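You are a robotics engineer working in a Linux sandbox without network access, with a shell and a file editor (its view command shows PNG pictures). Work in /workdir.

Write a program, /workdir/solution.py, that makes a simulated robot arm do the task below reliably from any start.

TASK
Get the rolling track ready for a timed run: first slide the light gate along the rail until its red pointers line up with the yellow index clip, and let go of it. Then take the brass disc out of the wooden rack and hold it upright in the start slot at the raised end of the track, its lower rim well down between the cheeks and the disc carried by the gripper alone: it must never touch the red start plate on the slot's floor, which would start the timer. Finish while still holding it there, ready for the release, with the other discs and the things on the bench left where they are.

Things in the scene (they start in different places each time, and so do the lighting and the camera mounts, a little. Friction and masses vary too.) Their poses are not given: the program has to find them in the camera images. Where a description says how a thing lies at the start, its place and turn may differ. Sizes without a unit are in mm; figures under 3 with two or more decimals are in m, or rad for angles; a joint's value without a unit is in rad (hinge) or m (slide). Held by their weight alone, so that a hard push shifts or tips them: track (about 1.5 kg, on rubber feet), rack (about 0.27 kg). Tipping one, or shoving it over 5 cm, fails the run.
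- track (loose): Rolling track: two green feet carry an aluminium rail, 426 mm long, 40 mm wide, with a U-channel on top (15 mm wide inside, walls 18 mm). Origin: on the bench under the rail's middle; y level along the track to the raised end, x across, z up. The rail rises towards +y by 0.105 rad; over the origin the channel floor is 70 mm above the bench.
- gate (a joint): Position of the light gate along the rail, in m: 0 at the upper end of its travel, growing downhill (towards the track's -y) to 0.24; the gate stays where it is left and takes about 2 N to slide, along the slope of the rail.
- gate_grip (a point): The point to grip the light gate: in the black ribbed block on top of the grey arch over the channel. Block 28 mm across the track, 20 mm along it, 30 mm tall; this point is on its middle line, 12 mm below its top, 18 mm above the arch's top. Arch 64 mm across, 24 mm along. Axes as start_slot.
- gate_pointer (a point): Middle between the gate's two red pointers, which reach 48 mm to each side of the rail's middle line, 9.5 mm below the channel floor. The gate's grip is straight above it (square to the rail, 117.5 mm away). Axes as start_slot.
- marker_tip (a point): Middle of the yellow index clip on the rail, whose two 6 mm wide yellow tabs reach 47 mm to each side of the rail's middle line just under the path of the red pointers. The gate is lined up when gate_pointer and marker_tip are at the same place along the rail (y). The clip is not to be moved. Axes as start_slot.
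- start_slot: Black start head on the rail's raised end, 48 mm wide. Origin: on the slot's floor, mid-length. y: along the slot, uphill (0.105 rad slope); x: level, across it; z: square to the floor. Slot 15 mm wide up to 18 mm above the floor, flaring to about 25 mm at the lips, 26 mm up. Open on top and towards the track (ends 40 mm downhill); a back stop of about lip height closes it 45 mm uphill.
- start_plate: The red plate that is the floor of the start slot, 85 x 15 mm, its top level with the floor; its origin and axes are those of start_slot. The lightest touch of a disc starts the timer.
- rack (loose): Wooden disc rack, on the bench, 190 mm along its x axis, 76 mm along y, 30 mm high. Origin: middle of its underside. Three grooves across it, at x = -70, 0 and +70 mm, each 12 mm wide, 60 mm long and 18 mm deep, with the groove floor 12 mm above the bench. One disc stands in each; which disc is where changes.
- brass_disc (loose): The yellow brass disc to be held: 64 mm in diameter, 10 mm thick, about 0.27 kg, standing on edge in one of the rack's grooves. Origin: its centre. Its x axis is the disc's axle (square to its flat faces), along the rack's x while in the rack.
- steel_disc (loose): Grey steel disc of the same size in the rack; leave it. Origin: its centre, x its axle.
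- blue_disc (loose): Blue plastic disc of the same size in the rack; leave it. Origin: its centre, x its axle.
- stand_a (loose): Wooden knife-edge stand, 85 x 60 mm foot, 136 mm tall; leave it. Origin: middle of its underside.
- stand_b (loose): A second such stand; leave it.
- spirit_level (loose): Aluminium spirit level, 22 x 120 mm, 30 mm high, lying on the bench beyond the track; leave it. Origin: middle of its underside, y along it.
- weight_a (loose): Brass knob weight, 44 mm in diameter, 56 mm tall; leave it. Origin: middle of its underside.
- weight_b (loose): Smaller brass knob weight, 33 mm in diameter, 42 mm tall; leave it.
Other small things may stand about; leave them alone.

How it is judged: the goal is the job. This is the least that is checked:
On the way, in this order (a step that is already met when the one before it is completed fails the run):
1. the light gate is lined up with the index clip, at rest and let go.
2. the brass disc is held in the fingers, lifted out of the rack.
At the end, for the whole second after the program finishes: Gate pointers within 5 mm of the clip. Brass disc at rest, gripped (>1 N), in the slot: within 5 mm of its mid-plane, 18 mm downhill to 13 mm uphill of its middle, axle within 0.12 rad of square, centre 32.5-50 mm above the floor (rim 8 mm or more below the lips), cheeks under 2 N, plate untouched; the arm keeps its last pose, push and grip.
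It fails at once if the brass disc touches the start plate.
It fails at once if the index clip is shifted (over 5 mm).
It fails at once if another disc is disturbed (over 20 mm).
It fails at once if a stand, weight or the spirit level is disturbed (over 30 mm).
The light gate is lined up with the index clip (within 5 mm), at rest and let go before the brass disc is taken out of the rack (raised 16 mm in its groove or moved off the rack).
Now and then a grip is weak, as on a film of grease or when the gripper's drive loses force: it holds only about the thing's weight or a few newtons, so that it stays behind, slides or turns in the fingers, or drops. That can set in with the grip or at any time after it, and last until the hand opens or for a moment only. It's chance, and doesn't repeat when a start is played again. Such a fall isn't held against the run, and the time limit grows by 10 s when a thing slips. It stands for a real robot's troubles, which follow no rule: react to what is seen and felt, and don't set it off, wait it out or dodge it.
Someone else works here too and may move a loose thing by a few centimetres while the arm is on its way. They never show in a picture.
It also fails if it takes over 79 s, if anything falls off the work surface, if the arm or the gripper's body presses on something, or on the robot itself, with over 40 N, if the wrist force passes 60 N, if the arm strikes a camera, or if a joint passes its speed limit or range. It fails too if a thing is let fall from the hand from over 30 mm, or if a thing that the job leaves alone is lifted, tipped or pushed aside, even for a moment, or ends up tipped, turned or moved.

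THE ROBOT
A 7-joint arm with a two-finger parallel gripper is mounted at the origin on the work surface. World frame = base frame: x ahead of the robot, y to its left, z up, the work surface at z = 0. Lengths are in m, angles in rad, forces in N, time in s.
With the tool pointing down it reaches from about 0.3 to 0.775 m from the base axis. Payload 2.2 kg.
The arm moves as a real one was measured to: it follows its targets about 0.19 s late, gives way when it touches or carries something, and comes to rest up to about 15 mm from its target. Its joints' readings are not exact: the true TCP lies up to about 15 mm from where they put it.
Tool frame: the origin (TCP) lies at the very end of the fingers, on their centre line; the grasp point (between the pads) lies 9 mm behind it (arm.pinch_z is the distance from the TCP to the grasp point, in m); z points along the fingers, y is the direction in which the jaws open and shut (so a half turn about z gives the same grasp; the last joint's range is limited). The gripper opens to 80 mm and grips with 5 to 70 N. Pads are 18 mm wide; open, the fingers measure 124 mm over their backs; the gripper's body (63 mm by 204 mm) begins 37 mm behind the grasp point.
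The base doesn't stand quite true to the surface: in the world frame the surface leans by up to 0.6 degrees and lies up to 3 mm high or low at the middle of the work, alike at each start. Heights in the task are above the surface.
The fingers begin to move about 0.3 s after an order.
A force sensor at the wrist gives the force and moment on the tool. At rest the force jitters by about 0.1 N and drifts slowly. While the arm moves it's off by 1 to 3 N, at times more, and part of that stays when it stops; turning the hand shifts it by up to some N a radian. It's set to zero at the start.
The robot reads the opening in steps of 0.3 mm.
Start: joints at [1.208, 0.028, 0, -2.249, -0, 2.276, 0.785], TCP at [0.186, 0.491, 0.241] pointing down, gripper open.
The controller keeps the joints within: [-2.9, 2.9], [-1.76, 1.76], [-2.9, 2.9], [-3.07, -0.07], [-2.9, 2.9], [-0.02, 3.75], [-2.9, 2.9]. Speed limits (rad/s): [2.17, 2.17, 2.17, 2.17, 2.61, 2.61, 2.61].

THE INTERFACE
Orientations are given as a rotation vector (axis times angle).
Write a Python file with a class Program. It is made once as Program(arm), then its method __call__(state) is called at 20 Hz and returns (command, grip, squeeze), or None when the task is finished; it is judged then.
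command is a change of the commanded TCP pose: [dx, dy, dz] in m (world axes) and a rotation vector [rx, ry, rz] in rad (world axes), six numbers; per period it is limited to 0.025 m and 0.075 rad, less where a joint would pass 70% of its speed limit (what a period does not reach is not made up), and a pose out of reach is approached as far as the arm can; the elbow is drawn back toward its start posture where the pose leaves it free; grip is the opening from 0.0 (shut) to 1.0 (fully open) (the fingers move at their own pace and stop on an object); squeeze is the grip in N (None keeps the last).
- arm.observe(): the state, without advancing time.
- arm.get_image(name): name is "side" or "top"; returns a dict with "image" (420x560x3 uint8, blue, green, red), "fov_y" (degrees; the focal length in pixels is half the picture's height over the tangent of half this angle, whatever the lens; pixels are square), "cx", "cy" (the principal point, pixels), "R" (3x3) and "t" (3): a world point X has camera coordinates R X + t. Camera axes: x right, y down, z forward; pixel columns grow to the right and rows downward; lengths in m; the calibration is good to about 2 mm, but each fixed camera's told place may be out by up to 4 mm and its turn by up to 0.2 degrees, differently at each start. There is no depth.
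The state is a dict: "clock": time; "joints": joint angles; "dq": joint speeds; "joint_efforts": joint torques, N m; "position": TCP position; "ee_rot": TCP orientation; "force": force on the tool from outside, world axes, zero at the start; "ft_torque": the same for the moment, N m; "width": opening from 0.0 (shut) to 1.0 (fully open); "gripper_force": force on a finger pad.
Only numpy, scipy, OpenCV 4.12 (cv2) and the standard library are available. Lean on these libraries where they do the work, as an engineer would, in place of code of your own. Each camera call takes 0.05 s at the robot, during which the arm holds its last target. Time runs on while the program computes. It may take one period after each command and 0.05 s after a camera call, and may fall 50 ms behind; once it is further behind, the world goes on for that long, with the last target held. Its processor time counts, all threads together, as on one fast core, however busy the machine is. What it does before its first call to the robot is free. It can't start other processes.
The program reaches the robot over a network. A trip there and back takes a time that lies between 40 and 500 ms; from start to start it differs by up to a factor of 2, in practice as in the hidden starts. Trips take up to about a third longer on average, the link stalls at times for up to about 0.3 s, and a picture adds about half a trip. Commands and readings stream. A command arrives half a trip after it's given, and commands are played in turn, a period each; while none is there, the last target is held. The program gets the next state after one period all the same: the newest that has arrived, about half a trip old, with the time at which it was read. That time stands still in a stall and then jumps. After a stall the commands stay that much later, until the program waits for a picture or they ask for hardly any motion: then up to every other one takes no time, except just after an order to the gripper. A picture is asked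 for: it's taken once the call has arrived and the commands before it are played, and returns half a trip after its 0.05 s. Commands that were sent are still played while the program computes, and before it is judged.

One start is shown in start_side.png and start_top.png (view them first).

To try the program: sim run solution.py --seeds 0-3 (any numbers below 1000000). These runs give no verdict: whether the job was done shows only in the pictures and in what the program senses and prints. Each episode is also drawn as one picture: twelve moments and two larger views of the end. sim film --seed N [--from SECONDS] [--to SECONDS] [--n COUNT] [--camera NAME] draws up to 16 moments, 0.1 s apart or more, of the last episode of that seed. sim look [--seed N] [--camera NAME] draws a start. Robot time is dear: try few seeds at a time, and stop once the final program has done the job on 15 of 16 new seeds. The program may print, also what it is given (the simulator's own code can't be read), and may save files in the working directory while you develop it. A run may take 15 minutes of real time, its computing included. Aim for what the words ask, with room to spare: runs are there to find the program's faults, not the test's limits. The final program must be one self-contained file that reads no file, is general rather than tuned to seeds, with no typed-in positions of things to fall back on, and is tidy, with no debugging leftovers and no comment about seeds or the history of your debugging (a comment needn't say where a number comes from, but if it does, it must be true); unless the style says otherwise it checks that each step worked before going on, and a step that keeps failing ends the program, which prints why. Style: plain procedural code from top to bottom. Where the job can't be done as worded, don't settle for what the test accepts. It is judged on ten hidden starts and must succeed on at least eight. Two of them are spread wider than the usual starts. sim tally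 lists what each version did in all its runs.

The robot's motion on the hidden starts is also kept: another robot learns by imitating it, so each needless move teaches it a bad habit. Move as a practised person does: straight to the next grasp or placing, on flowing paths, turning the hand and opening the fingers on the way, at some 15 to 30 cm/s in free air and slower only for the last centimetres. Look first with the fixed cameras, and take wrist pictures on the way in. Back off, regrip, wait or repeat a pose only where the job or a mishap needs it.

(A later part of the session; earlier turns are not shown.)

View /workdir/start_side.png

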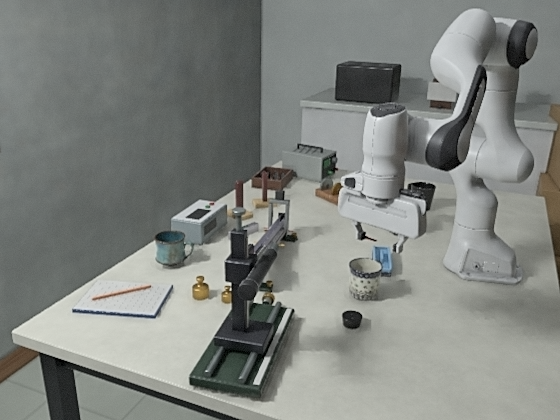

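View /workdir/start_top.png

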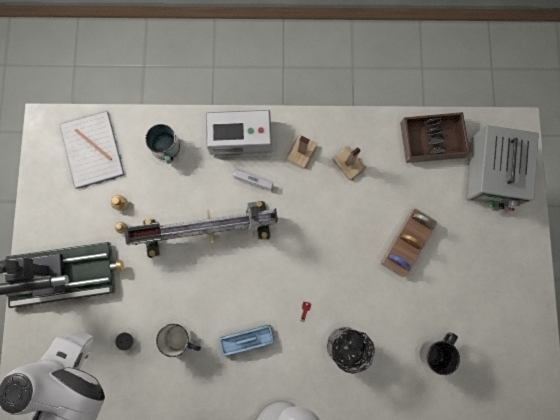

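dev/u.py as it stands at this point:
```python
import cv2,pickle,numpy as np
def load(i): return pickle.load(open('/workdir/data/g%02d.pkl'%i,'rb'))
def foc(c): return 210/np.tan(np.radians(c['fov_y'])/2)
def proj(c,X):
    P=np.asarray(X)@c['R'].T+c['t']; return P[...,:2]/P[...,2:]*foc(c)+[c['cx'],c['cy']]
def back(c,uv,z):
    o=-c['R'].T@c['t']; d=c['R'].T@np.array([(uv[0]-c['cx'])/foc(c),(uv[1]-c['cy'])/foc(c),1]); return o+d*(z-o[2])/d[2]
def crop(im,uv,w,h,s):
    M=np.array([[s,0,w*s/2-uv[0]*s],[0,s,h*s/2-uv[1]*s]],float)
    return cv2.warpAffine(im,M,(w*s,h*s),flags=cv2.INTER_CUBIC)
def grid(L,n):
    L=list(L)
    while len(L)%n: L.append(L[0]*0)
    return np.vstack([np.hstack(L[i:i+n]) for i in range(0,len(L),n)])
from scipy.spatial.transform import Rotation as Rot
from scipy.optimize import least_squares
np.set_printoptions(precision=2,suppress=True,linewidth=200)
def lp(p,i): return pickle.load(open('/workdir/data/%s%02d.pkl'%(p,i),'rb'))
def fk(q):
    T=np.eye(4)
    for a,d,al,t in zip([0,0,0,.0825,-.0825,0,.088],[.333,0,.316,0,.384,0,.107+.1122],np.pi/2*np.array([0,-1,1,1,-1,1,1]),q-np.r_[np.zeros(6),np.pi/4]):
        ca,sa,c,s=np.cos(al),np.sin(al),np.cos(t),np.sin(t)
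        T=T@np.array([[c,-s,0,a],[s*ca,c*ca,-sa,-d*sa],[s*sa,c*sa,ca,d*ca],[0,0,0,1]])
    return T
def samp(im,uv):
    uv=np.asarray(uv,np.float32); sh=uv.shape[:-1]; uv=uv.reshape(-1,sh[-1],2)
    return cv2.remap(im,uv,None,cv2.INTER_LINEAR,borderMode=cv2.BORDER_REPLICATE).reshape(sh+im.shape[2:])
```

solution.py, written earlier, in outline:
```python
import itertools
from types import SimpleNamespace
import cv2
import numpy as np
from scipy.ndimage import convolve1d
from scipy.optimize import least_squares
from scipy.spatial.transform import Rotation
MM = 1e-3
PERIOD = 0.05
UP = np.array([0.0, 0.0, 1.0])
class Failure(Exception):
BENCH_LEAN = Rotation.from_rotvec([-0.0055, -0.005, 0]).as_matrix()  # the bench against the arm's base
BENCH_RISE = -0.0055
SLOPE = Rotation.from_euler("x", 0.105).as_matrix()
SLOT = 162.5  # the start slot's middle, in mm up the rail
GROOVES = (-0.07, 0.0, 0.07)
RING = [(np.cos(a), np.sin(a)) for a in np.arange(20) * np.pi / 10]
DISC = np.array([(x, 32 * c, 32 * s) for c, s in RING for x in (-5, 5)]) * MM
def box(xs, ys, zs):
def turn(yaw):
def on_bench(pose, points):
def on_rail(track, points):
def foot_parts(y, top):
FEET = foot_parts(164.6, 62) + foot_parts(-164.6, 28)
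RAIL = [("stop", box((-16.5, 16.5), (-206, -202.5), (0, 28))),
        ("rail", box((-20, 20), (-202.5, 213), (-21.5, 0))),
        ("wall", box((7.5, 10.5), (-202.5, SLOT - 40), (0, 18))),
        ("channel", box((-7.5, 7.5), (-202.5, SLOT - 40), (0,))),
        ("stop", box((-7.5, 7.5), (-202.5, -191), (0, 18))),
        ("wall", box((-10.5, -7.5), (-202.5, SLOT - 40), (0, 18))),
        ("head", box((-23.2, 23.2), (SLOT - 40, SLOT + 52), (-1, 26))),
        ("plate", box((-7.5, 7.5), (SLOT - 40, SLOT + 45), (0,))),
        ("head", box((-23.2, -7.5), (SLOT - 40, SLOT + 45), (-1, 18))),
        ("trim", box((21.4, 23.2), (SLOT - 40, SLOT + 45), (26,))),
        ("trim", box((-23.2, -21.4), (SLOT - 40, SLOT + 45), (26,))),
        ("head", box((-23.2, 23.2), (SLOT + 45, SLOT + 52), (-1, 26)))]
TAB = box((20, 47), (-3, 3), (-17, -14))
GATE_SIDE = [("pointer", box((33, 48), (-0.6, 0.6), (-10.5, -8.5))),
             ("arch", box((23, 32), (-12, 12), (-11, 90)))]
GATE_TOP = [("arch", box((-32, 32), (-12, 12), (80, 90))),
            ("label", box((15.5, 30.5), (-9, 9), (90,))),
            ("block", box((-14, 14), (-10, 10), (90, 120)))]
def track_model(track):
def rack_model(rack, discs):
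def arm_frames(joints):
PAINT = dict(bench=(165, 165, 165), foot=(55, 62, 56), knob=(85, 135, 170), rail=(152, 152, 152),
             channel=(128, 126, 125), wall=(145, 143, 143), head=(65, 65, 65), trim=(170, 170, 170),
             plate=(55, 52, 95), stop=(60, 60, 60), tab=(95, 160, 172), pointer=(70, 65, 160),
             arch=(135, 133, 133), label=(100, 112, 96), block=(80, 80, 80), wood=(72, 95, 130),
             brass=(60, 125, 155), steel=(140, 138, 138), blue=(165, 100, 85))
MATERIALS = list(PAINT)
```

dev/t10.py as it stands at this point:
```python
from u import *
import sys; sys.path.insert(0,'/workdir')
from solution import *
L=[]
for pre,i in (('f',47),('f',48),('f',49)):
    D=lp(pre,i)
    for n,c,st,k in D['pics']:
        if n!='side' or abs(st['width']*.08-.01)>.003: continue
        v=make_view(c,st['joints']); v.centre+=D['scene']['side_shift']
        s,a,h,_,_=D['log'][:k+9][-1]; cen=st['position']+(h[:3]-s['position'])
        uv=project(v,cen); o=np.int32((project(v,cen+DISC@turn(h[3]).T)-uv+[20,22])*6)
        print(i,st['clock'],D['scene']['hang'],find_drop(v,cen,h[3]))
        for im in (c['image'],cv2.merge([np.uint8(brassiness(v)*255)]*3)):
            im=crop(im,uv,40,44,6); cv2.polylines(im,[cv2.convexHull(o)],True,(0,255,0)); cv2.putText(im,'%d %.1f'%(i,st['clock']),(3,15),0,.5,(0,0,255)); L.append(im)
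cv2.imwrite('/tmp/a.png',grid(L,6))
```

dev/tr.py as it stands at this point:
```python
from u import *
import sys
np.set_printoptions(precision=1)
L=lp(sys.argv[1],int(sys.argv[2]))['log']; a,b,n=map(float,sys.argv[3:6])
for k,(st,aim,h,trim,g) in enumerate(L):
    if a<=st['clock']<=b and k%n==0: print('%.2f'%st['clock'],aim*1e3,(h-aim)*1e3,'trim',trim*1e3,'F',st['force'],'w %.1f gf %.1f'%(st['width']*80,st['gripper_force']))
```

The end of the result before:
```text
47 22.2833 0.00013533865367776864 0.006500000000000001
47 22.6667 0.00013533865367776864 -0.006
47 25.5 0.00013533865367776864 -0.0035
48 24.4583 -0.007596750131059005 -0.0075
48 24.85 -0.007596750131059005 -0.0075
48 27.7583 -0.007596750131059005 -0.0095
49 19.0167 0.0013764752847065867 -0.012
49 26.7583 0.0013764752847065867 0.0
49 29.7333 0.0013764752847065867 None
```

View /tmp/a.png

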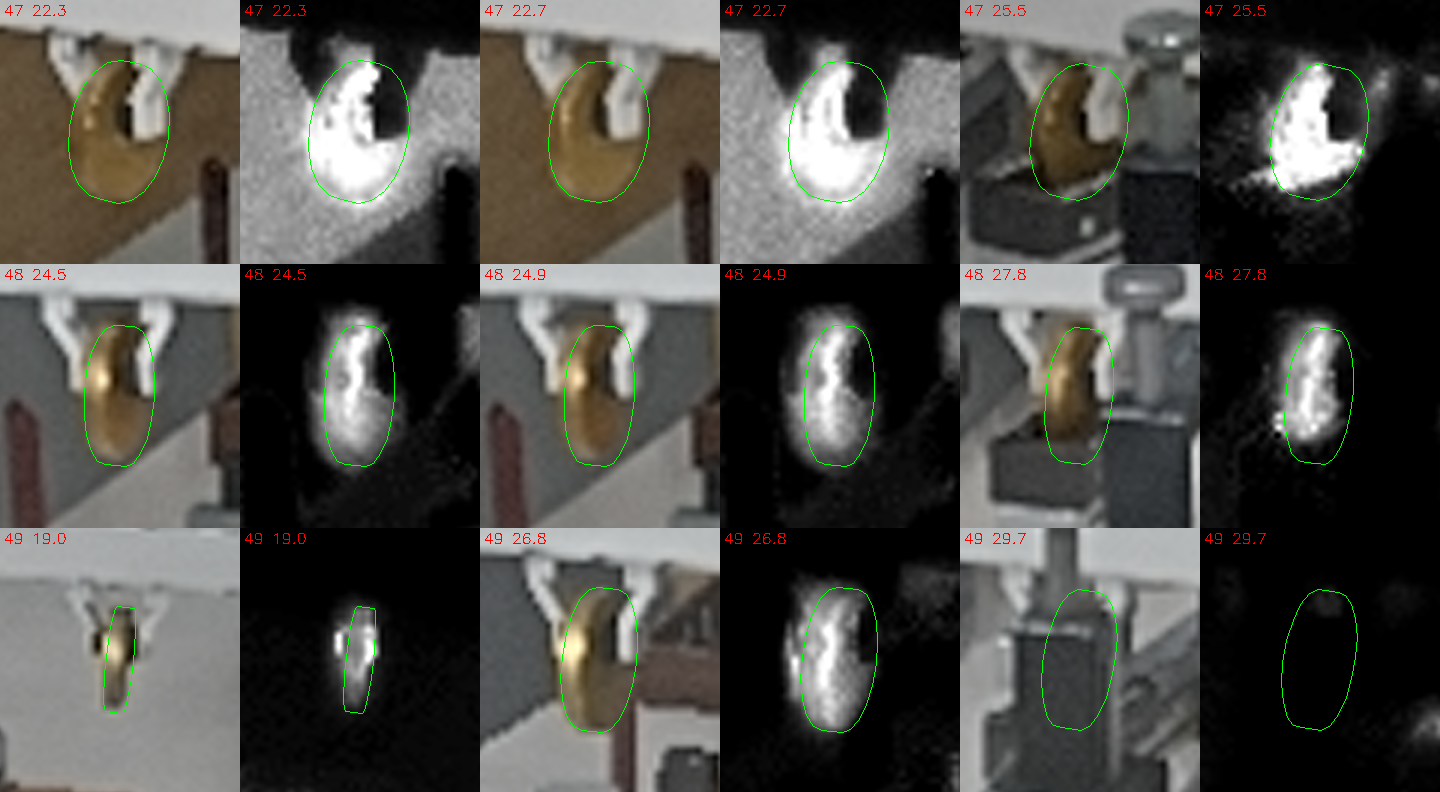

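```bash
cd /workdir/dev && cat > t11.py <<'E'
from u import *
import sys,glob; sys.path.insert(0,'/workdir')
from solution import *
def fd(side,empty,centre,yaw,w=(1,.4,.4),ks=(.7,1.4),amax=1.3,cap=25):
    angles=np.linspace(-amax,amax,41); outward=np.c_[np.sin(angles),np.cos(angles)]
    outline=project(side,centre+DISC@turn(yaw).T)
    rim=outline[(outline@outward.T).argmax(0)]
    down=project(side,centre-MM*UP)-project(side,centre)
    drops=np.arange(-12,40,.5)
    ch=np.linalg.norm((side.image-empty.image)*np.float32(w),axis=2)
    sample=lambda p:cv2.remap(ch,np.float32(p),None,cv2.INTER_LINEAR)
    edges=np.zeros(len(drops))
    for across in np.arange(-2.5,2.6,.5):
        px=rim+drops[:,None,None]*down+[across,0]
        f=np.mean([(sample(px-k*outward)-sample(px+k*outward))/(sample(px-k*outward)+sample(px+k*outward)+cap) for k in ks],(0,2))
        edges=np.maximum(edges,f)
    return drops[edges.argmax()],edges.max()
C=[]
for f in sorted(glob.glob('../data/[rstf][0-9][0-9].pkl')):
    pre,i=f[-7],int(f[-6:-4]); D=lp(pre,i)
    if not D['scene'] or 'side_shift' not in D['scene']: continue
    S=[(c,st,k) for n,c,st,k in D['pics'] if n=='side']
    for j,(c,st,k) in enumerate(S[:-1]):
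        if abs(st['width']*.08-.01)>.003: continue
        v=make_view(c,st['joints']); v.centre+=D['scene']['side_shift']
        s,a,h,_,_=D['log'][:k+9][-1]; cen=st['position']+(h[:3]-s['position'])
        far=max(S[:j],key=lambda e:np.linalg.norm(project(v,e[1]['position'])-project(v,cen)))
        e=S[1] if cen[1]>-.1 else S[0]
        C.append((pre+str(i),v,make_view(e[0],e[1]['joints']),cen,h[3],D['scene']['hang'],c))
if __name__=='__main__':
  for n,v,e,cen,yaw,hang,c in C:
    o=find_drop(v,cen,yaw)
    print(n,'z %.0f hang %.1f'%(cen[2]*1e3,hang*1e3),'old',o and round(o*1e3,1),*['| %5.1f %.2f'%fd(v,e,cen,yaw,**k) for k in (dict(),dict(cap=60),dict(cap=200),dict(w=(1,.15,.15),cap=60),dict(w=(1,1,1),cap=60),dict(amax=1.5,cap=60))])
E
python3 t11.py
```

```text
f40 z 274 hang 0.6 old 0.5 |   1.0 0.22 |   1.0 0.15 |   1.0 0.07 |   1.0 0.14 |   1.0 0.19 |   1.0 0.17
f41 z 273 hang 9.1 old 12.0 |   8.0 0.25 |   8.0 0.15 |   7.5 0.06 |   8.5 0.14 |   7.0 0.22 |   8.0 0.15
f41 z 274 hang 9.1 old 10.0 |   8.0 0.31 |   7.5 0.19 |   7.0 0.07 |   7.5 0.17 |   7.5 0.24 |   7.5 0.18
f43 z 133 hang 0.5 old -0.5 |  -1.0 0.37 |  -1.0 0.31 |  -1.5 0.19 |  -1.0 0.31 |  -1.0 0.32 |  -1.0 0.30
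f43 z 274 hang 0.5 old -6.5 |  -4.5 0.42 |  -4.5 0.28 |  -4.5 0.12 |  -4.5 0.28 |  -4.5 0.29 |  -4.5 0.25
f44 z 274 hang 0.4 old -0.5 |  -1.0 0.45 |  -1.5 0.30 |  -1.5 0.13 |  -1.5 0.30 |  -1.5 0.30 |  -1.0 0.28
f45 z 275 hang -4.6 old -6.5 |  -7.5 0.32 |  -7.5 0.20 |  -7.5 0.08 |  -7.5 0.19 |  -7.5 0.25 |  -8.0 0.17
f46 z 275 hang -4.6 old -6.0 |  -9.0 0.33 |  -9.5 0.21 | -11.5 0.09 |  -9.5 0.20 |  -8.5 0.25 |  -9.0 0.20
f46 z 273 hang -4.6 old -7.5 |  -9.0 0.34 |  -9.0 0.24 |  -9.5 0.11 | -11.0 0.22 |  -9.0 0.26 |  -9.0 0.23
f47 z 272 hang 0.1 old 6.5 |  -3.0 0.21 |  -3.0 0.13 |  -3.0 0.05 |  -3.0 0.12 |  -3.0 0.17 |  -3.5 0.14
f47 z 274 hang 0.1 old -6.0 |  -3.0 0.31 |  -3.5 0.20 |  -3.5 0.08 |  -3.5 0.20 |  -2.5 0.22 |  -3.5 0.21
f48 z 274 hang -7.6 old -7.5 |  -3.5 0.30 |  -4.0 0.19 |  -5.0 0.08 |  -4.5 0.17 |  -4.0 0.27 |  -4.5 0.20
f48 z 275 hang -7.6 old -7.5 |  -4.0 0.29 |  -4.5 0.19 |  -5.0 0.08 |  -5.0 0.15 |  -3.5 0.26 |  -4.0 0.19
f49 z 131 hang 1.4 old -12.0 |  -4.5 0.49 |  -4.5 0.41 |  -5.0 0.24 |  -4.5 0.41 |  -5.0 0.39 |  -4.5 0.39
f49 z 272 hang 1.4 old 0.0 |   0.5 0.47 |   0.0 0.33 |   0.0 0.16 |   0.0 0.34 |   0.0 0.33 |   0.5 0.32
r12 z 188 hang -0.2 old 0.5 |  -0.5 0.53 |  -1.0 0.39 |  -1.0 0.20 |  -1.0 0.41 |  -0.5 0.37 |  -1.0 0.39
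r13 z 189 hang -0.0 old 1.5 |  -0.5 0.45 |  -0.5 0.31 |  -0.5 0.14 |  -0.5 0.31 |  -0.5 0.30 |  -0.5 0.29
r14 z 192 hang 0.5 old 0.0 |  39.0 0.44 |  39.0 0.31 |  39.0 0.14 |  39.0 0.31 |  39.0 0.31 |  39.0 0.29
r15 z 191 hang 0.1 old 2.0 |   1.0 0.55 |   0.5 0.42 |   0.5 0.22 |   0.5 0.43 |   1.0 0.40 |   0.5 0.39
r16 z 190 hang 0.4 old 0.0 |   1.0 0.47 |   0.5 0.34 |   0.0 0.17 |   0.5 0.35 |   1.0 0.34 |   1.0 0.34
r17 z 192 hang 0.6 old 4.0 |   0.5 0.26 |   0.5 0.20 |   0.5 0.10 |   0.5 0.19 |   0.5 0.23 |   0.5 0.21
r18 z 190 hang -0.0 old 2.0 |   1.0 0.45 |   1.0 0.35 |   0.0 0.18 |  -0.5 0.34 |   1.5 0.36 |   1.0 0.33
r19 z 191 hang 0.4 old -1.5 |  -0.5 0.58 |  -1.0 0.44 |  -1.5 0.22 |  -1.0 0.45 |  -1.0 0.41 |  -1.0 0.43
r20 z 188 hang 0.5 old 2.5 |   2.0 0.62 |   1.5 0.47 |   0.5 0.24 |   1.5 0.49 |   1.5 0.44 |   1.5 0.46
r21 z 188 hang 0.9 old 1.5 |   1.0 0.44 |   0.5 0.32 |   0.5 0.15 |   0.5 0.33 |   1.0 0.32 |   0.5 0.30
r22 z 188 hang 0.7 old -11.0 | -12.0 0.25 | -12.0 0.17 | -12.0 0.08 | -12.0 0.17 | -12.0 0.19 | -12.0 0.16
r23 z 187 hang 0.7 old -12.0 | -12.0 0.19 |  -1.5 0.13 |  -1.5 0.06 |  -1.5 0.13 | -12.0 0.14 |  -3.0 0.14
r24 z 187 hang 0.9 old None |   7.0 0.09 |   7.0 0.06 |   7.0 0.03 |   7.0 0.06 |   7.0 0.06 |   7.5 0.05
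r25 z 188 hang 0.8 old -1.0 |   0.5 0.51 |   0.0 0.36 |  -0.5 0.18 |   0.0 0.37 |   0.0 0.36 |   0.0 0.36
r26 z 187 hang 0.5 old 0.0 |  -2.0 0.48 |  -2.0 0.33 |  -2.0 0.15 |  -2.0 0.34 |  -2.0 0.33 |  -2.0 0.32
r27 z 187 hang 0.8 old 0.5 |  21.5 0.22 |   2.0 0.16 |   2.0 0.08 |   2.0 0.15 |   2.0 0.19 |  21.5 0.14
s22 z 273 hang 2.1 old 5.5 |   2.0 0.36 |   2.0 0.23 |   2.0 0.10 |   2.0 0.22 |   2.0 0.27 |   2.0 0.22
s22 z 274 hang 2.1 old -1.0 |   2.5 0.36 |   2.5 0.23 |   2.0 0.10 |   2.0 0.22 |   2.5 0.27 |   2.0 0.22
s23 z 273 hang 0.5 old -0.5 |   0.5 0.47 |  -0.5 0.33 |  -0.5 0.16 |  -0.5 0.34 |   0.5 0.33 |   0.5 0.33
s24 z 273 hang 0.8 old -0.5 |  -1.5 0.43 |  -1.5 0.30 |  -2.0 0.14 |  -1.5 0.30 |  -1.5 0.30 |  -1.5 0.31
s28 z 273 hang 0.7 old 2.0 |   2.0 0.20 |   2.0 0.12 |  -3.5 0.05 | -10.0 0.09 |   2.0 0.23 |  -3.5 0.14
s29 z 273 hang 0.5 old -1.5 |  -1.0 0.47 |  -1.0 0.34 |  -1.5 0.16 |  -1.0 0.34 |  -1.0 0.33 |  -1.5 0.32
s30 z 270 hang 0.5 old 1.0 |  -0.5 0.34 |  -1.0 0.24 |  -1.0 0.11 |  -1.0 0.23 |  -0.5 0.28 |  -1.0 0.24
s31 z 273 hang 0.5 old -1.5 |  -2.0 0.54 |  -3.0 0.40 |  -3.5 0.20 |  -3.0 0.41 |  -2.5 0.39 |  -2.5 0.37
s32 z 274 hang 0.2 old 0.0 |   2.0 0.40 |   1.5 0.26 |   1.5 0.11 |   1.5 0.26 |   2.0 0.26 |   2.0 0.26
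t23 z 273 hang 0.5 old 0.0 |   0.5 0.46 |   0.5 0.32 |  -0.5 0.15 |   0.0 0.33 |   0.5 0.32 |   0.5 0.31
t30 z 270 hang 0.5 old 0.5 |  31.5 0.30 |  31.5 0.22 |  31.5 0.11 |  31.5 0.23 |  -1.5 0.24 |  -3.5 0.19
t31 z 273 hang 0.4 old -1.0 |  -2.5 0.55 |  -3.0 0.41 |  -3.5 0.21 |  -3.5 0.42 |  -2.5 0.39 |  -3.0 0.38
t50 z 273 hang 0.6 old 3.0 |   1.5 0.56 |   1.0 0.40 |   0.5 0.19 |   1.0 0.41 |   1.0 0.38 |   1.0 0.38
```

```bash
cd /workdir/dev && cat > t12.py <<'E'
from t11 import *
L=[]
for n,v,e,cen,yaw,hang,c in C:
    if n not in ('f43','f45','f46','f48','t30','r14','s28','t31','f49'): continue
    uv=project(v,cen); o=np.int32((project(v,cen+DISC@turn(yaw).T)-uv+[18,18])*5)
    ch=np.linalg.norm((v.image-e.image)*np.float32([1,1,1]),axis=2)
    for im in (c['image'],cv2.merge([np.uint8(np.clip(ch*2,0,255))]*3)):
        im=crop(im,uv+[0,6],36,48,5); cv2.polylines(im,[cv2.convexHull(o)],True,(0,255,0)); cv2.putText(im,n,(3,15),0,.5,(0,0,255)); L.append(im)
cv2.imwrite('/tmp/a.png',grid(L,8))
E
python3 t12.py; python3 - <<'E'
import sys; sys.path.insert(0,'/workdir/dev')
from u import *
np.set_printoptions(precision=1)
L=lp('f',45)['log']; k=[j for j,l in enumerate(L) if l[4]==0][0]
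for st,aim,h,trim,g in L[k+14:k+130:3]: print('%.2f'%st['clock'],aim*1e3,(h-aim)*1e3,'F',st['force'],'w %.1f gf %.1f'%(st['width']*80,st['gripper_force']))
E
```

View /tmp/a.png

```text
18.59 [ 569.2 -320.2   41.1  278.5] [ 0.2  0.2  3.  -3.4] F [-0.1 -0.   0.4] w 24.9 gf 0.0
18.74 [ 569.2 -320.2   41.1  278.5] [ 0.1  0.2  2.7 -3.2] F [-1.6 -0.7  1.4] w 10.1 gf 12.9
18.89 [ 569.2 -320.2   42.   278.5] [ 0.1  0.   1.8 -3.1] F [-0.6  0.2  0.7] w 9.6 gf 59.5
19.05 [ 569.2 -320.2   47.7  278.5] [ 0.  -0.2 -3.9 -2.1] F [-0.8  0.1 -0.3] w 9.8 gf 5.4
19.19 [ 569.2 -320.2   50.3  278.5] [ 0.2 -0.5 -6.3 -1.8] F [-1.1  0.  -0.3] w 9.8 gf 5.2
19.34 [ 569.2 -320.2   60.7  278.5] [  0.6  -1.4 -15.9  -1.9] F [-2.   0.1 -0.3] w 10.1 gf 5.2
19.49 [ 569.3 -320.2   65.2  278.5] [  1.   -2.7 -19.3  -2.2] F [-2.1 -0.3 -0.9] w 10.1 gf 5.2
19.64 [ 569.3 -320.2   60.1  278.5] [ 2.5 -4.1 -9.4 -2.4] F [-1.8 -0.3 -0.5] w 10.1 gf 5.2
19.78 [ 569.3 -320.2   54.1  278.5] [ 4.3 -5.1  4.5 -2.5] F [-1.9 -0.3  0.5] w 10.1 gf 5.2
19.94 [ 569.3 -320.2   48.2  278.5] [ 5.1 -5.4 13.6 -2.4] F [-1.8 -0.6  0.2] w 10.1 gf 5.2
20.09 [ 569.3 -320.2   44.3  278.5] [ 4.7 -4.9 16.9 -2.2] F [-1.3 -0.   0.7] w 10.1 gf 5.2
20.24 [ 569.3 -320.2   43.8  278.5] [ 3.5 -3.4 14.3 -1.3] F [-1.6 -0.3  1. ] w 10.1 gf 5.2
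20.39 [ 569.3 -320.2   43.8  278.5] [ 2.6 -1.   9.6  0.6] F [-0.1  0.4  0.3] w 9.8 gf 5.2
20.54 [ 569.3 -320.2   43.8  278.5] [2.2 0.5 7.  1.9] F [0.3 0.2 0.5] w 9.8 gf 5.2
20.70 [ 569.3 -320.2   43.8  278.5] [2.2 0.7 6.9 2.1] F [-0.1  0.1  0.5] w 9.8 gf 5.2
20.84 [ 569.3 -320.2   43.8  278.5] [2.2 0.7 6.9 2.1] F [0.1 0.1 0.2] w 9.8 gf 5.2
20.99 [ 569.3 -320.2   43.8  278.5] [2.2 0.7 6.9 2.1] F [0.1 0.2 0.7] w 9.8 gf 5.2
21.14 [ 569.3 -320.2   43.8  278.5] [2.2 0.6 6.8 2. ] F [0.1 0.3 0.8] w 9.8 gf 5.2
21.29 [ 569.3 -320.2   43.8  278.5] [2.1 0.7 6.7 2. ] F [0.4 0.2 0.7] w 9.8 gf 5.2
21.44 [ 569.3 -320.2   43.8  278.5] [2.1 0.7 6.5 2. ] F [0.5 0.2 0.5] w 9.8 gf 5.2
21.60 [ 569.3 -320.2   43.8  278.5] [2.  0.8 6.2 2.1] F [0.6 0.3 0.6] w 9.8 gf 5.2
21.75 [ 569.3 -320.2   43.8  278.5] [1.9 0.9 5.8 2.1] F [0.8 0.2 1. ] w 9.8 gf 5.2
21.89 [ 569.3 -320.2   43.8  278.5] [1.8 0.9 5.3 2.1] F [0.7 0.4 1. ] w 9.8 gf 5.2
21.99 [ 569.3 -320.2   43.8  278.5] [1.7 0.9 5.  2. ] F [0.6 0.2 0.8] w 9.8 gf 5.2
22.19 [ 569.3 -320.2   43.8  278.5] [1.5 0.7 2.3 1.7] F [0.5 0.3 0.7] w 9.8 gf 5.2
22.33 [ 569.3 -320.2   43.8  278.5] [ 0.5  0.9 -1.4  1.2] F [-0.3  0.3 -0.3] w 12.6 gf 0.0
22.49 [ 569.2 -320.2   43.3  278.5] [-0.8  0.4 -3.4 -0.4] F [-0.4  0.1  0.1] w 23.1 gf 0.0
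22.65 [ 569.2 -320.2   41.5  278.5] [-1.1  0.  -2.  -1.2] F [-0.   0.   0.1] w 23.9 gf 0.0
22.79 [ 569.2 -320.2   41.1  278.5] [-1.1 -0.  -1.5 -1.3] F [-0.   0.3  0.1] w 23.9 gf 0.0
22.95 [ 569.2 -320.2   41.1  278.5] [-1.1 -0.  -1.7 -1.3] F [0.  0.2 0.1] w 23.9 gf 0.0
23.09 [ 569.2 -320.2   41.1  278.5] [-1.2  0.  -2.4 -1.3] F [-0.2  0.4 -0.2] w 23.9 gf 0.0
23.24 [ 569.2 -320.2   41.1  278.5] [-1.2  0.  -2.8 -1.3] F [-0.2  0.3 -0.3] w 23.9 gf 0.0
23.40 [ 569.2 -320.2   41.1  278.5] [-1.1  0.1 -2.7 -1.2] F [0.2 0.6 0.4] w 12.3 gf 0.5
23.55 [ 569.2 -320.2   42.   278.5] [-0.5  0.3 -3.6 -0.7] F [-0.   0.6  0.5] w 9.6 gf 59.3
23.69 [ 569.2 -320.2   47.7  278.5] [-0.5  0.3 -9.3 -0.7] F [-0.   0.3  0.4] w 9.6 gf 59.3
23.83 [ 569.2 -320.2   62.   278.5] [ -0.4   0.3 -23.5  -0.7] F [-0.2  0.4 -0.5] w 9.6 gf 59.3
23.99 [ 569.2 -320.2   88.7  278.5] [ -0.3   0.2 -49.8  -0.7] F [-0.4  0.3 -2.5] w 9.6 gf 59.3
24.13 [ 569.2 -320.2  126.2  278.5] [  1.4  -0.8 -82.8  -0.7] F [-2.3  0.1 -4.1] w 9.6 gf 59.3
24.29 [ 568.9 -318.5  165.3  277.9] [   3.8   -4.9 -106.1   -1.8] F [-0.6  0.4 -3.8] w 9.6 gf 59.3
```

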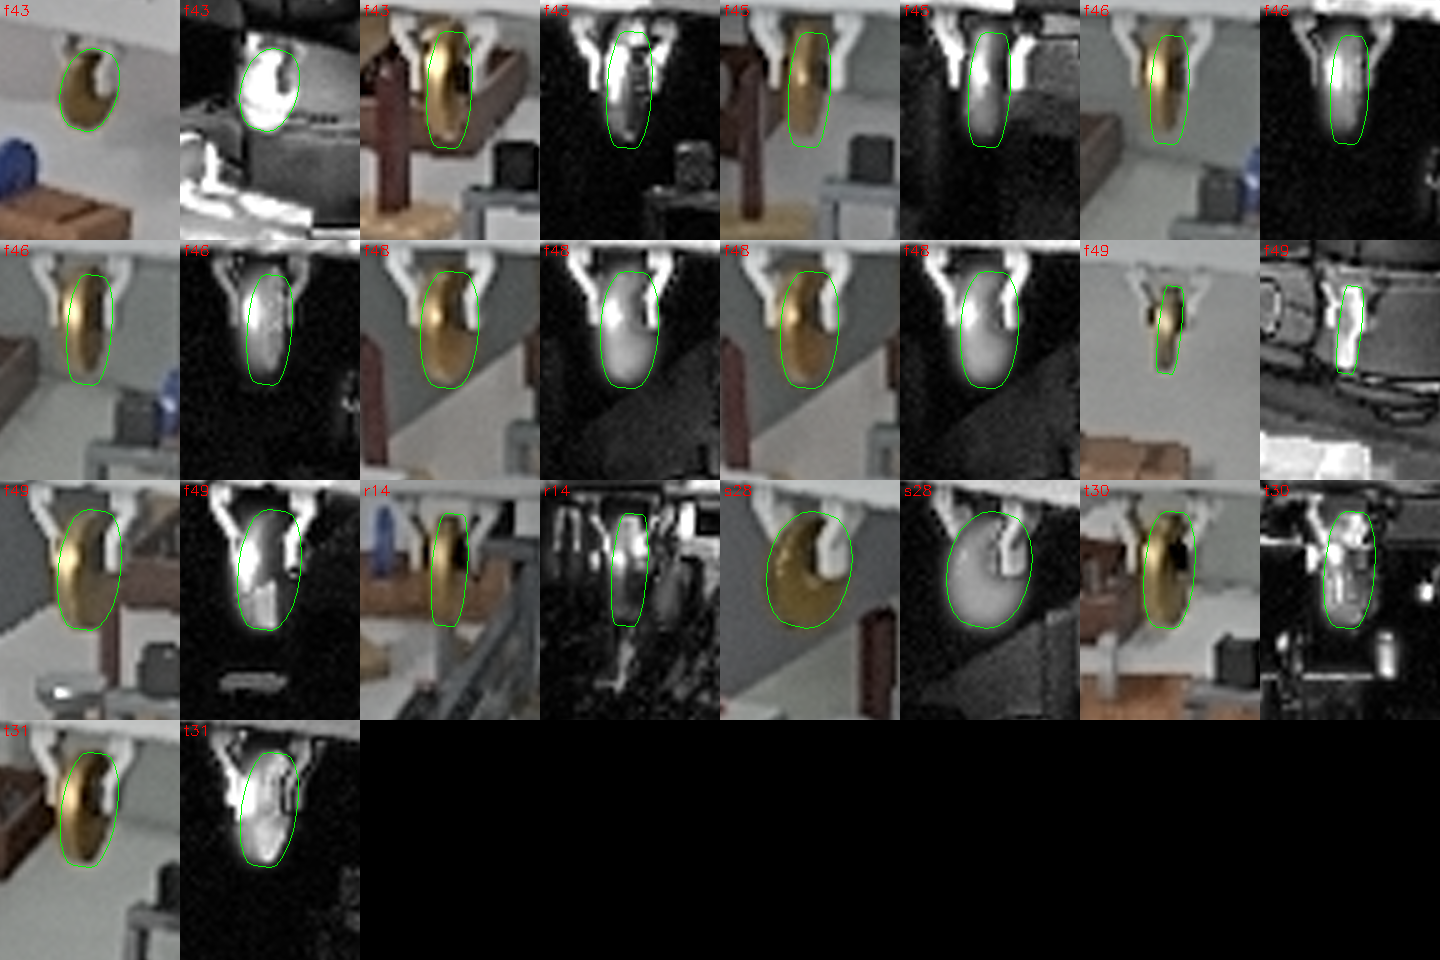

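```bash
cd /workdir/dev && cat > t13.py <<'E'
from t11 import *
def fd(side,empty,centre,yaw,wb=.5,cap=40,inset=0):
    angles=np.linspace(-1.3,1.3,41); outward=np.c_[np.sin(angles),np.cos(angles)]
    outline=project(side,centre+DISC@turn(yaw).T)
    rim=outline[(outline@outward.T).argmax(0)]-inset*outward
    down=project(side,centre-MM*UP)-project(side,centre)
    drops=np.arange(-12,40,.5)
    ch=np.linalg.norm(side.image-empty.image,axis=2)
    im=np.log(ch+cap/2)/2+wb*brassiness(side)
    sample=lambda p:cv2.remap(im,np.float32(p),None,cv2.INTER_LINEAR)
    edges=np.zeros(len(drops))
    for across in np.arange(-2.5,2.6,.5):
        px=rim+drops[:,None,None]*down+[across,0]
        f=np.mean([sample(px-k*outward)-sample(px+k*outward) for k in (.7,1.4)],(0,2))
        edges=np.maximum(edges,f)
    far=abs(drops-drops[edges.argmax()])>8
    return drops[edges.argmax()],edges.max(),edges[far].max()
for n,v,e,cen,yaw,hang,c in C:
    print(n,'z %.0f hang %.1f'%(cen[2]*1e3,hang*1e3),*['| %5.1f %.2f %.2f'%fd(v,e,cen,yaw,**k) for k in (dict(),dict(wb=1),dict(wb=.5,cap=20),dict(wb=1,cap=20),dict(wb=.7,cap=25,inset=.3))])
E
python3 t13.py
```

```text
f40 z 274 hang 0.6 |  -0.5 0.42 0.24 |   0.0 0.66 0.33 |  -0.5 0.47 0.29 |   0.0 0.71 0.36 |   0.5 0.53 0.32
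f41 z 273 hang 9.1 |   7.0 0.40 0.30 |   6.0 0.54 0.39 |   8.0 0.48 0.36 |   7.0 0.62 0.46 |   7.5 0.50 0.36
f41 z 274 hang 9.1 |   7.5 0.41 0.30 |   7.0 0.55 0.40 |   8.5 0.52 0.37 |   7.5 0.65 0.46 |   9.0 0.53 0.38
f43 z 133 hang 0.5 |  -2.0 0.60 0.30 |  -3.0 0.84 0.43 |  -2.0 0.64 0.31 |  -3.0 0.88 0.44 |  -1.0 0.73 0.35
f43 z 274 hang 0.5 |  -5.0 0.47 0.07 |  -5.0 0.57 0.07 |  -4.5 0.61 0.11 |  -5.0 0.71 0.12 |  -4.0 0.60 0.10
f44 z 274 hang 0.4 |  -2.0 0.47 0.32 |  -2.0 0.57 0.42 |  -2.0 0.61 0.39 |  -1.5 0.70 0.49 |  -1.0 0.61 0.40
f45 z 275 hang -4.6 |  -8.0 0.45 0.18 |  -8.5 0.58 0.24 |  -7.5 0.54 0.23 |  -8.0 0.66 0.30 |  -7.0 0.55 0.24
f46 z 275 hang -4.6 |  -8.5 0.44 0.21 |  -8.5 0.57 0.29 |  -8.0 0.53 0.27 |  -8.0 0.66 0.34 |  -7.5 0.54 0.28
f46 z 273 hang -4.6 |  -9.0 0.45 0.20 |  -9.0 0.58 0.28 |  -8.5 0.53 0.28 |  -9.0 0.66 0.33 |  -8.0 0.56 0.26
f47 z 272 hang 0.1 |   2.0 0.26 0.24 |   3.0 0.34 0.31 |   2.0 0.35 0.29 |   2.5 0.42 0.36 |   2.5 0.35 0.29
f47 z 274 hang 0.1 |  -3.5 0.29 0.18 |  -5.0 0.32 0.27 |  -3.5 0.37 0.23 |  -1.5 0.40 0.24 |  -1.0 0.35 0.20
f48 z 274 hang -7.6 |  -4.0 0.42 0.17 |  -4.0 0.52 0.26 |  -3.0 0.51 0.33 |  -3.0 0.61 0.44 |  -3.0 0.51 0.34
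f48 z 275 hang -7.6 |  -3.0 0.42 0.29 |  -3.0 0.52 0.40 |  -2.0 0.51 0.35 |  -2.5 0.61 0.45 |  -1.5 0.51 0.38
f49 z 131 hang 1.4 |  -5.0 0.56 0.22 |  -5.0 0.66 0.21 |  -5.0 0.64 0.28 |  -5.0 0.73 0.28 |  -4.0 0.66 0.27
f49 z 272 hang 1.4 |  -0.5 0.58 0.35 |  -1.0 0.74 0.41 |   0.0 0.68 0.48 |  -0.5 0.84 0.47 |   0.5 0.73 0.43
r12 z 188 hang -0.2 |  -1.0 0.73 0.27 |  -1.0 0.99 0.37 |  -0.5 0.82 0.31 |  -1.0 1.09 0.44 |   0.0 0.91 0.35
r13 z 189 hang -0.0 |  -0.5 0.60 0.34 |  -0.5 0.82 0.44 |  -0.5 0.72 0.39 |  -0.5 0.94 0.49 |   0.5 0.78 0.41
r14 z 192 hang 0.5 |  39.0 0.39 0.35 |  -5.0 0.51 0.38 |  39.5 0.51 0.42 |  -5.5 0.58 0.50 |  -4.5 0.47 0.46
r15 z 191 hang 0.1 |   0.5 0.81 0.28 |   0.5 1.11 0.41 |   0.5 0.91 0.37 |   0.5 1.22 0.45 |   1.5 1.00 0.37
r16 z 190 hang 0.4 |   0.0 0.62 0.31 |   0.0 0.83 0.44 |   1.0 0.71 0.37 |   0.0 0.91 0.47 |   0.5 0.75 0.37
r17 z 192 hang 0.6 |   0.0 0.46 0.28 |   0.0 0.67 0.42 |   0.0 0.51 0.30 |   0.0 0.71 0.44 |   1.0 0.58 0.34
r18 z 190 hang -0.0 |   1.0 0.72 0.34 |  -0.5 1.02 0.44 |   1.0 0.81 0.39 |  -0.5 1.10 0.55 |   1.5 0.91 0.41
r19 z 191 hang 0.4 |  -1.5 0.78 0.36 |  -1.5 1.05 0.55 |  -1.0 0.88 0.42 |  -1.5 1.15 0.58 |  -0.5 0.96 0.46
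r20 z 188 hang 0.5 |   0.5 0.78 0.37 |   0.0 1.02 0.50 |   1.0 0.90 0.43 |   0.5 1.13 0.55 |   2.0 0.95 0.49
r21 z 188 hang 0.9 |   0.5 0.63 0.26 |   0.0 0.86 0.37 |   1.0 0.71 0.31 |   0.5 0.95 0.42 |   1.5 0.79 0.34
r22 z 188 hang 0.7 | -12.0 0.36 0.22 | -12.0 0.50 0.25 | -12.0 0.41 0.30 | -12.0 0.55 0.34 | -12.0 0.47 0.30
r23 z 187 hang 0.7 |  -3.5 0.24 0.22 |  -3.5 0.32 0.28 | -12.0 0.27 0.27 |  -8.0 0.35 0.30 | -12.0 0.32 0.26
r24 z 187 hang 0.9 |   7.0 0.10 0.07 |   7.0 0.12 0.07 |   7.0 0.14 0.10 |   7.0 0.16 0.10 |   7.5 0.12 0.10
r25 z 188 hang 0.8 |  -0.5 0.62 0.34 |  -1.0 0.79 0.47 |  -0.5 0.75 0.38 |  -0.5 0.91 0.53 |   0.5 0.76 0.43
r26 z 187 hang 0.5 |  -2.0 0.63 0.30 |  -2.0 0.84 0.45 |  -2.0 0.74 0.33 |  -2.0 0.95 0.49 |  -1.0 0.79 0.40
r27 z 187 hang 0.8 |   1.0 0.41 0.28 |   1.0 0.59 0.43 |   1.0 0.46 0.31 |   1.0 0.64 0.45 |   2.0 0.52 0.37
s22 z 273 hang 2.1 |   2.5 0.47 0.28 |   2.5 0.61 0.39 |   2.5 0.58 0.32 |   2.5 0.71 0.43 |   3.5 0.59 0.35
s22 z 274 hang 2.1 |   2.5 0.46 0.31 |   2.5 0.58 0.44 |   3.0 0.56 0.36 |   3.0 0.68 0.49 |   3.5 0.58 0.38
s23 z 273 hang 0.5 |  -0.5 0.65 0.31 |  -1.0 0.89 0.43 |   0.0 0.75 0.35 |  -1.0 0.99 0.46 |   0.5 0.81 0.37
s24 z 273 hang 0.8 |  -2.0 0.59 0.37 |  -2.5 0.82 0.51 |  -1.5 0.69 0.41 |  -2.0 0.91 0.55 |  -1.0 0.77 0.45
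s28 z 273 hang 0.7 |   1.0 0.53 0.29 |   0.0 0.78 0.37 |   2.0 0.60 0.36 |   1.0 0.84 0.44 |   2.5 0.68 0.37
s29 z 273 hang 0.5 |  -1.0 0.57 0.24 |  -1.5 0.73 0.36 |  -1.0 0.68 0.29 |  -1.0 0.84 0.40 |  -0.5 0.70 0.31
s30 z 270 hang 0.5 |  -1.5 0.55 0.29 |  -2.0 0.77 0.43 |  -1.5 0.63 0.33 |  -1.5 0.84 0.47 |  -1.0 0.67 0.37
s31 z 273 hang 0.5 |  -3.5 0.74 0.41 |  -3.5 1.00 0.56 |  -3.0 0.85 0.48 |  -3.5 1.10 0.61 |  -2.5 0.91 0.52
s32 z 274 hang 0.2 |   1.0 0.47 0.26 |  -1.0 0.64 0.32 |   1.5 0.58 0.32 |   0.5 0.73 0.40 |   2.0 0.59 0.35
t23 z 273 hang 0.5 |  -0.5 0.63 0.29 |  -0.5 0.88 0.43 |   0.5 0.73 0.35 |  -0.5 0.97 0.46 |   0.5 0.80 0.35
t30 z 270 hang 0.5 |  -1.5 0.52 0.33 |  -2.0 0.75 0.45 |  -1.5 0.60 0.37 |  -1.5 0.82 0.50 |  -1.0 0.65 0.40
t31 z 273 hang 0.4 |  -3.5 0.74 0.40 |  -4.0 0.99 0.37 |  -3.5 0.85 0.46 |  -3.5 1.09 0.61 |  -2.5 0.91 0.52
t50 z 273 hang 0.6 |   0.5 0.63 0.35 |   0.0 0.79 0.48 |   1.0 0.78 0.40 |   0.5 0.92 0.52 |   1.5 0.81 0.42
```

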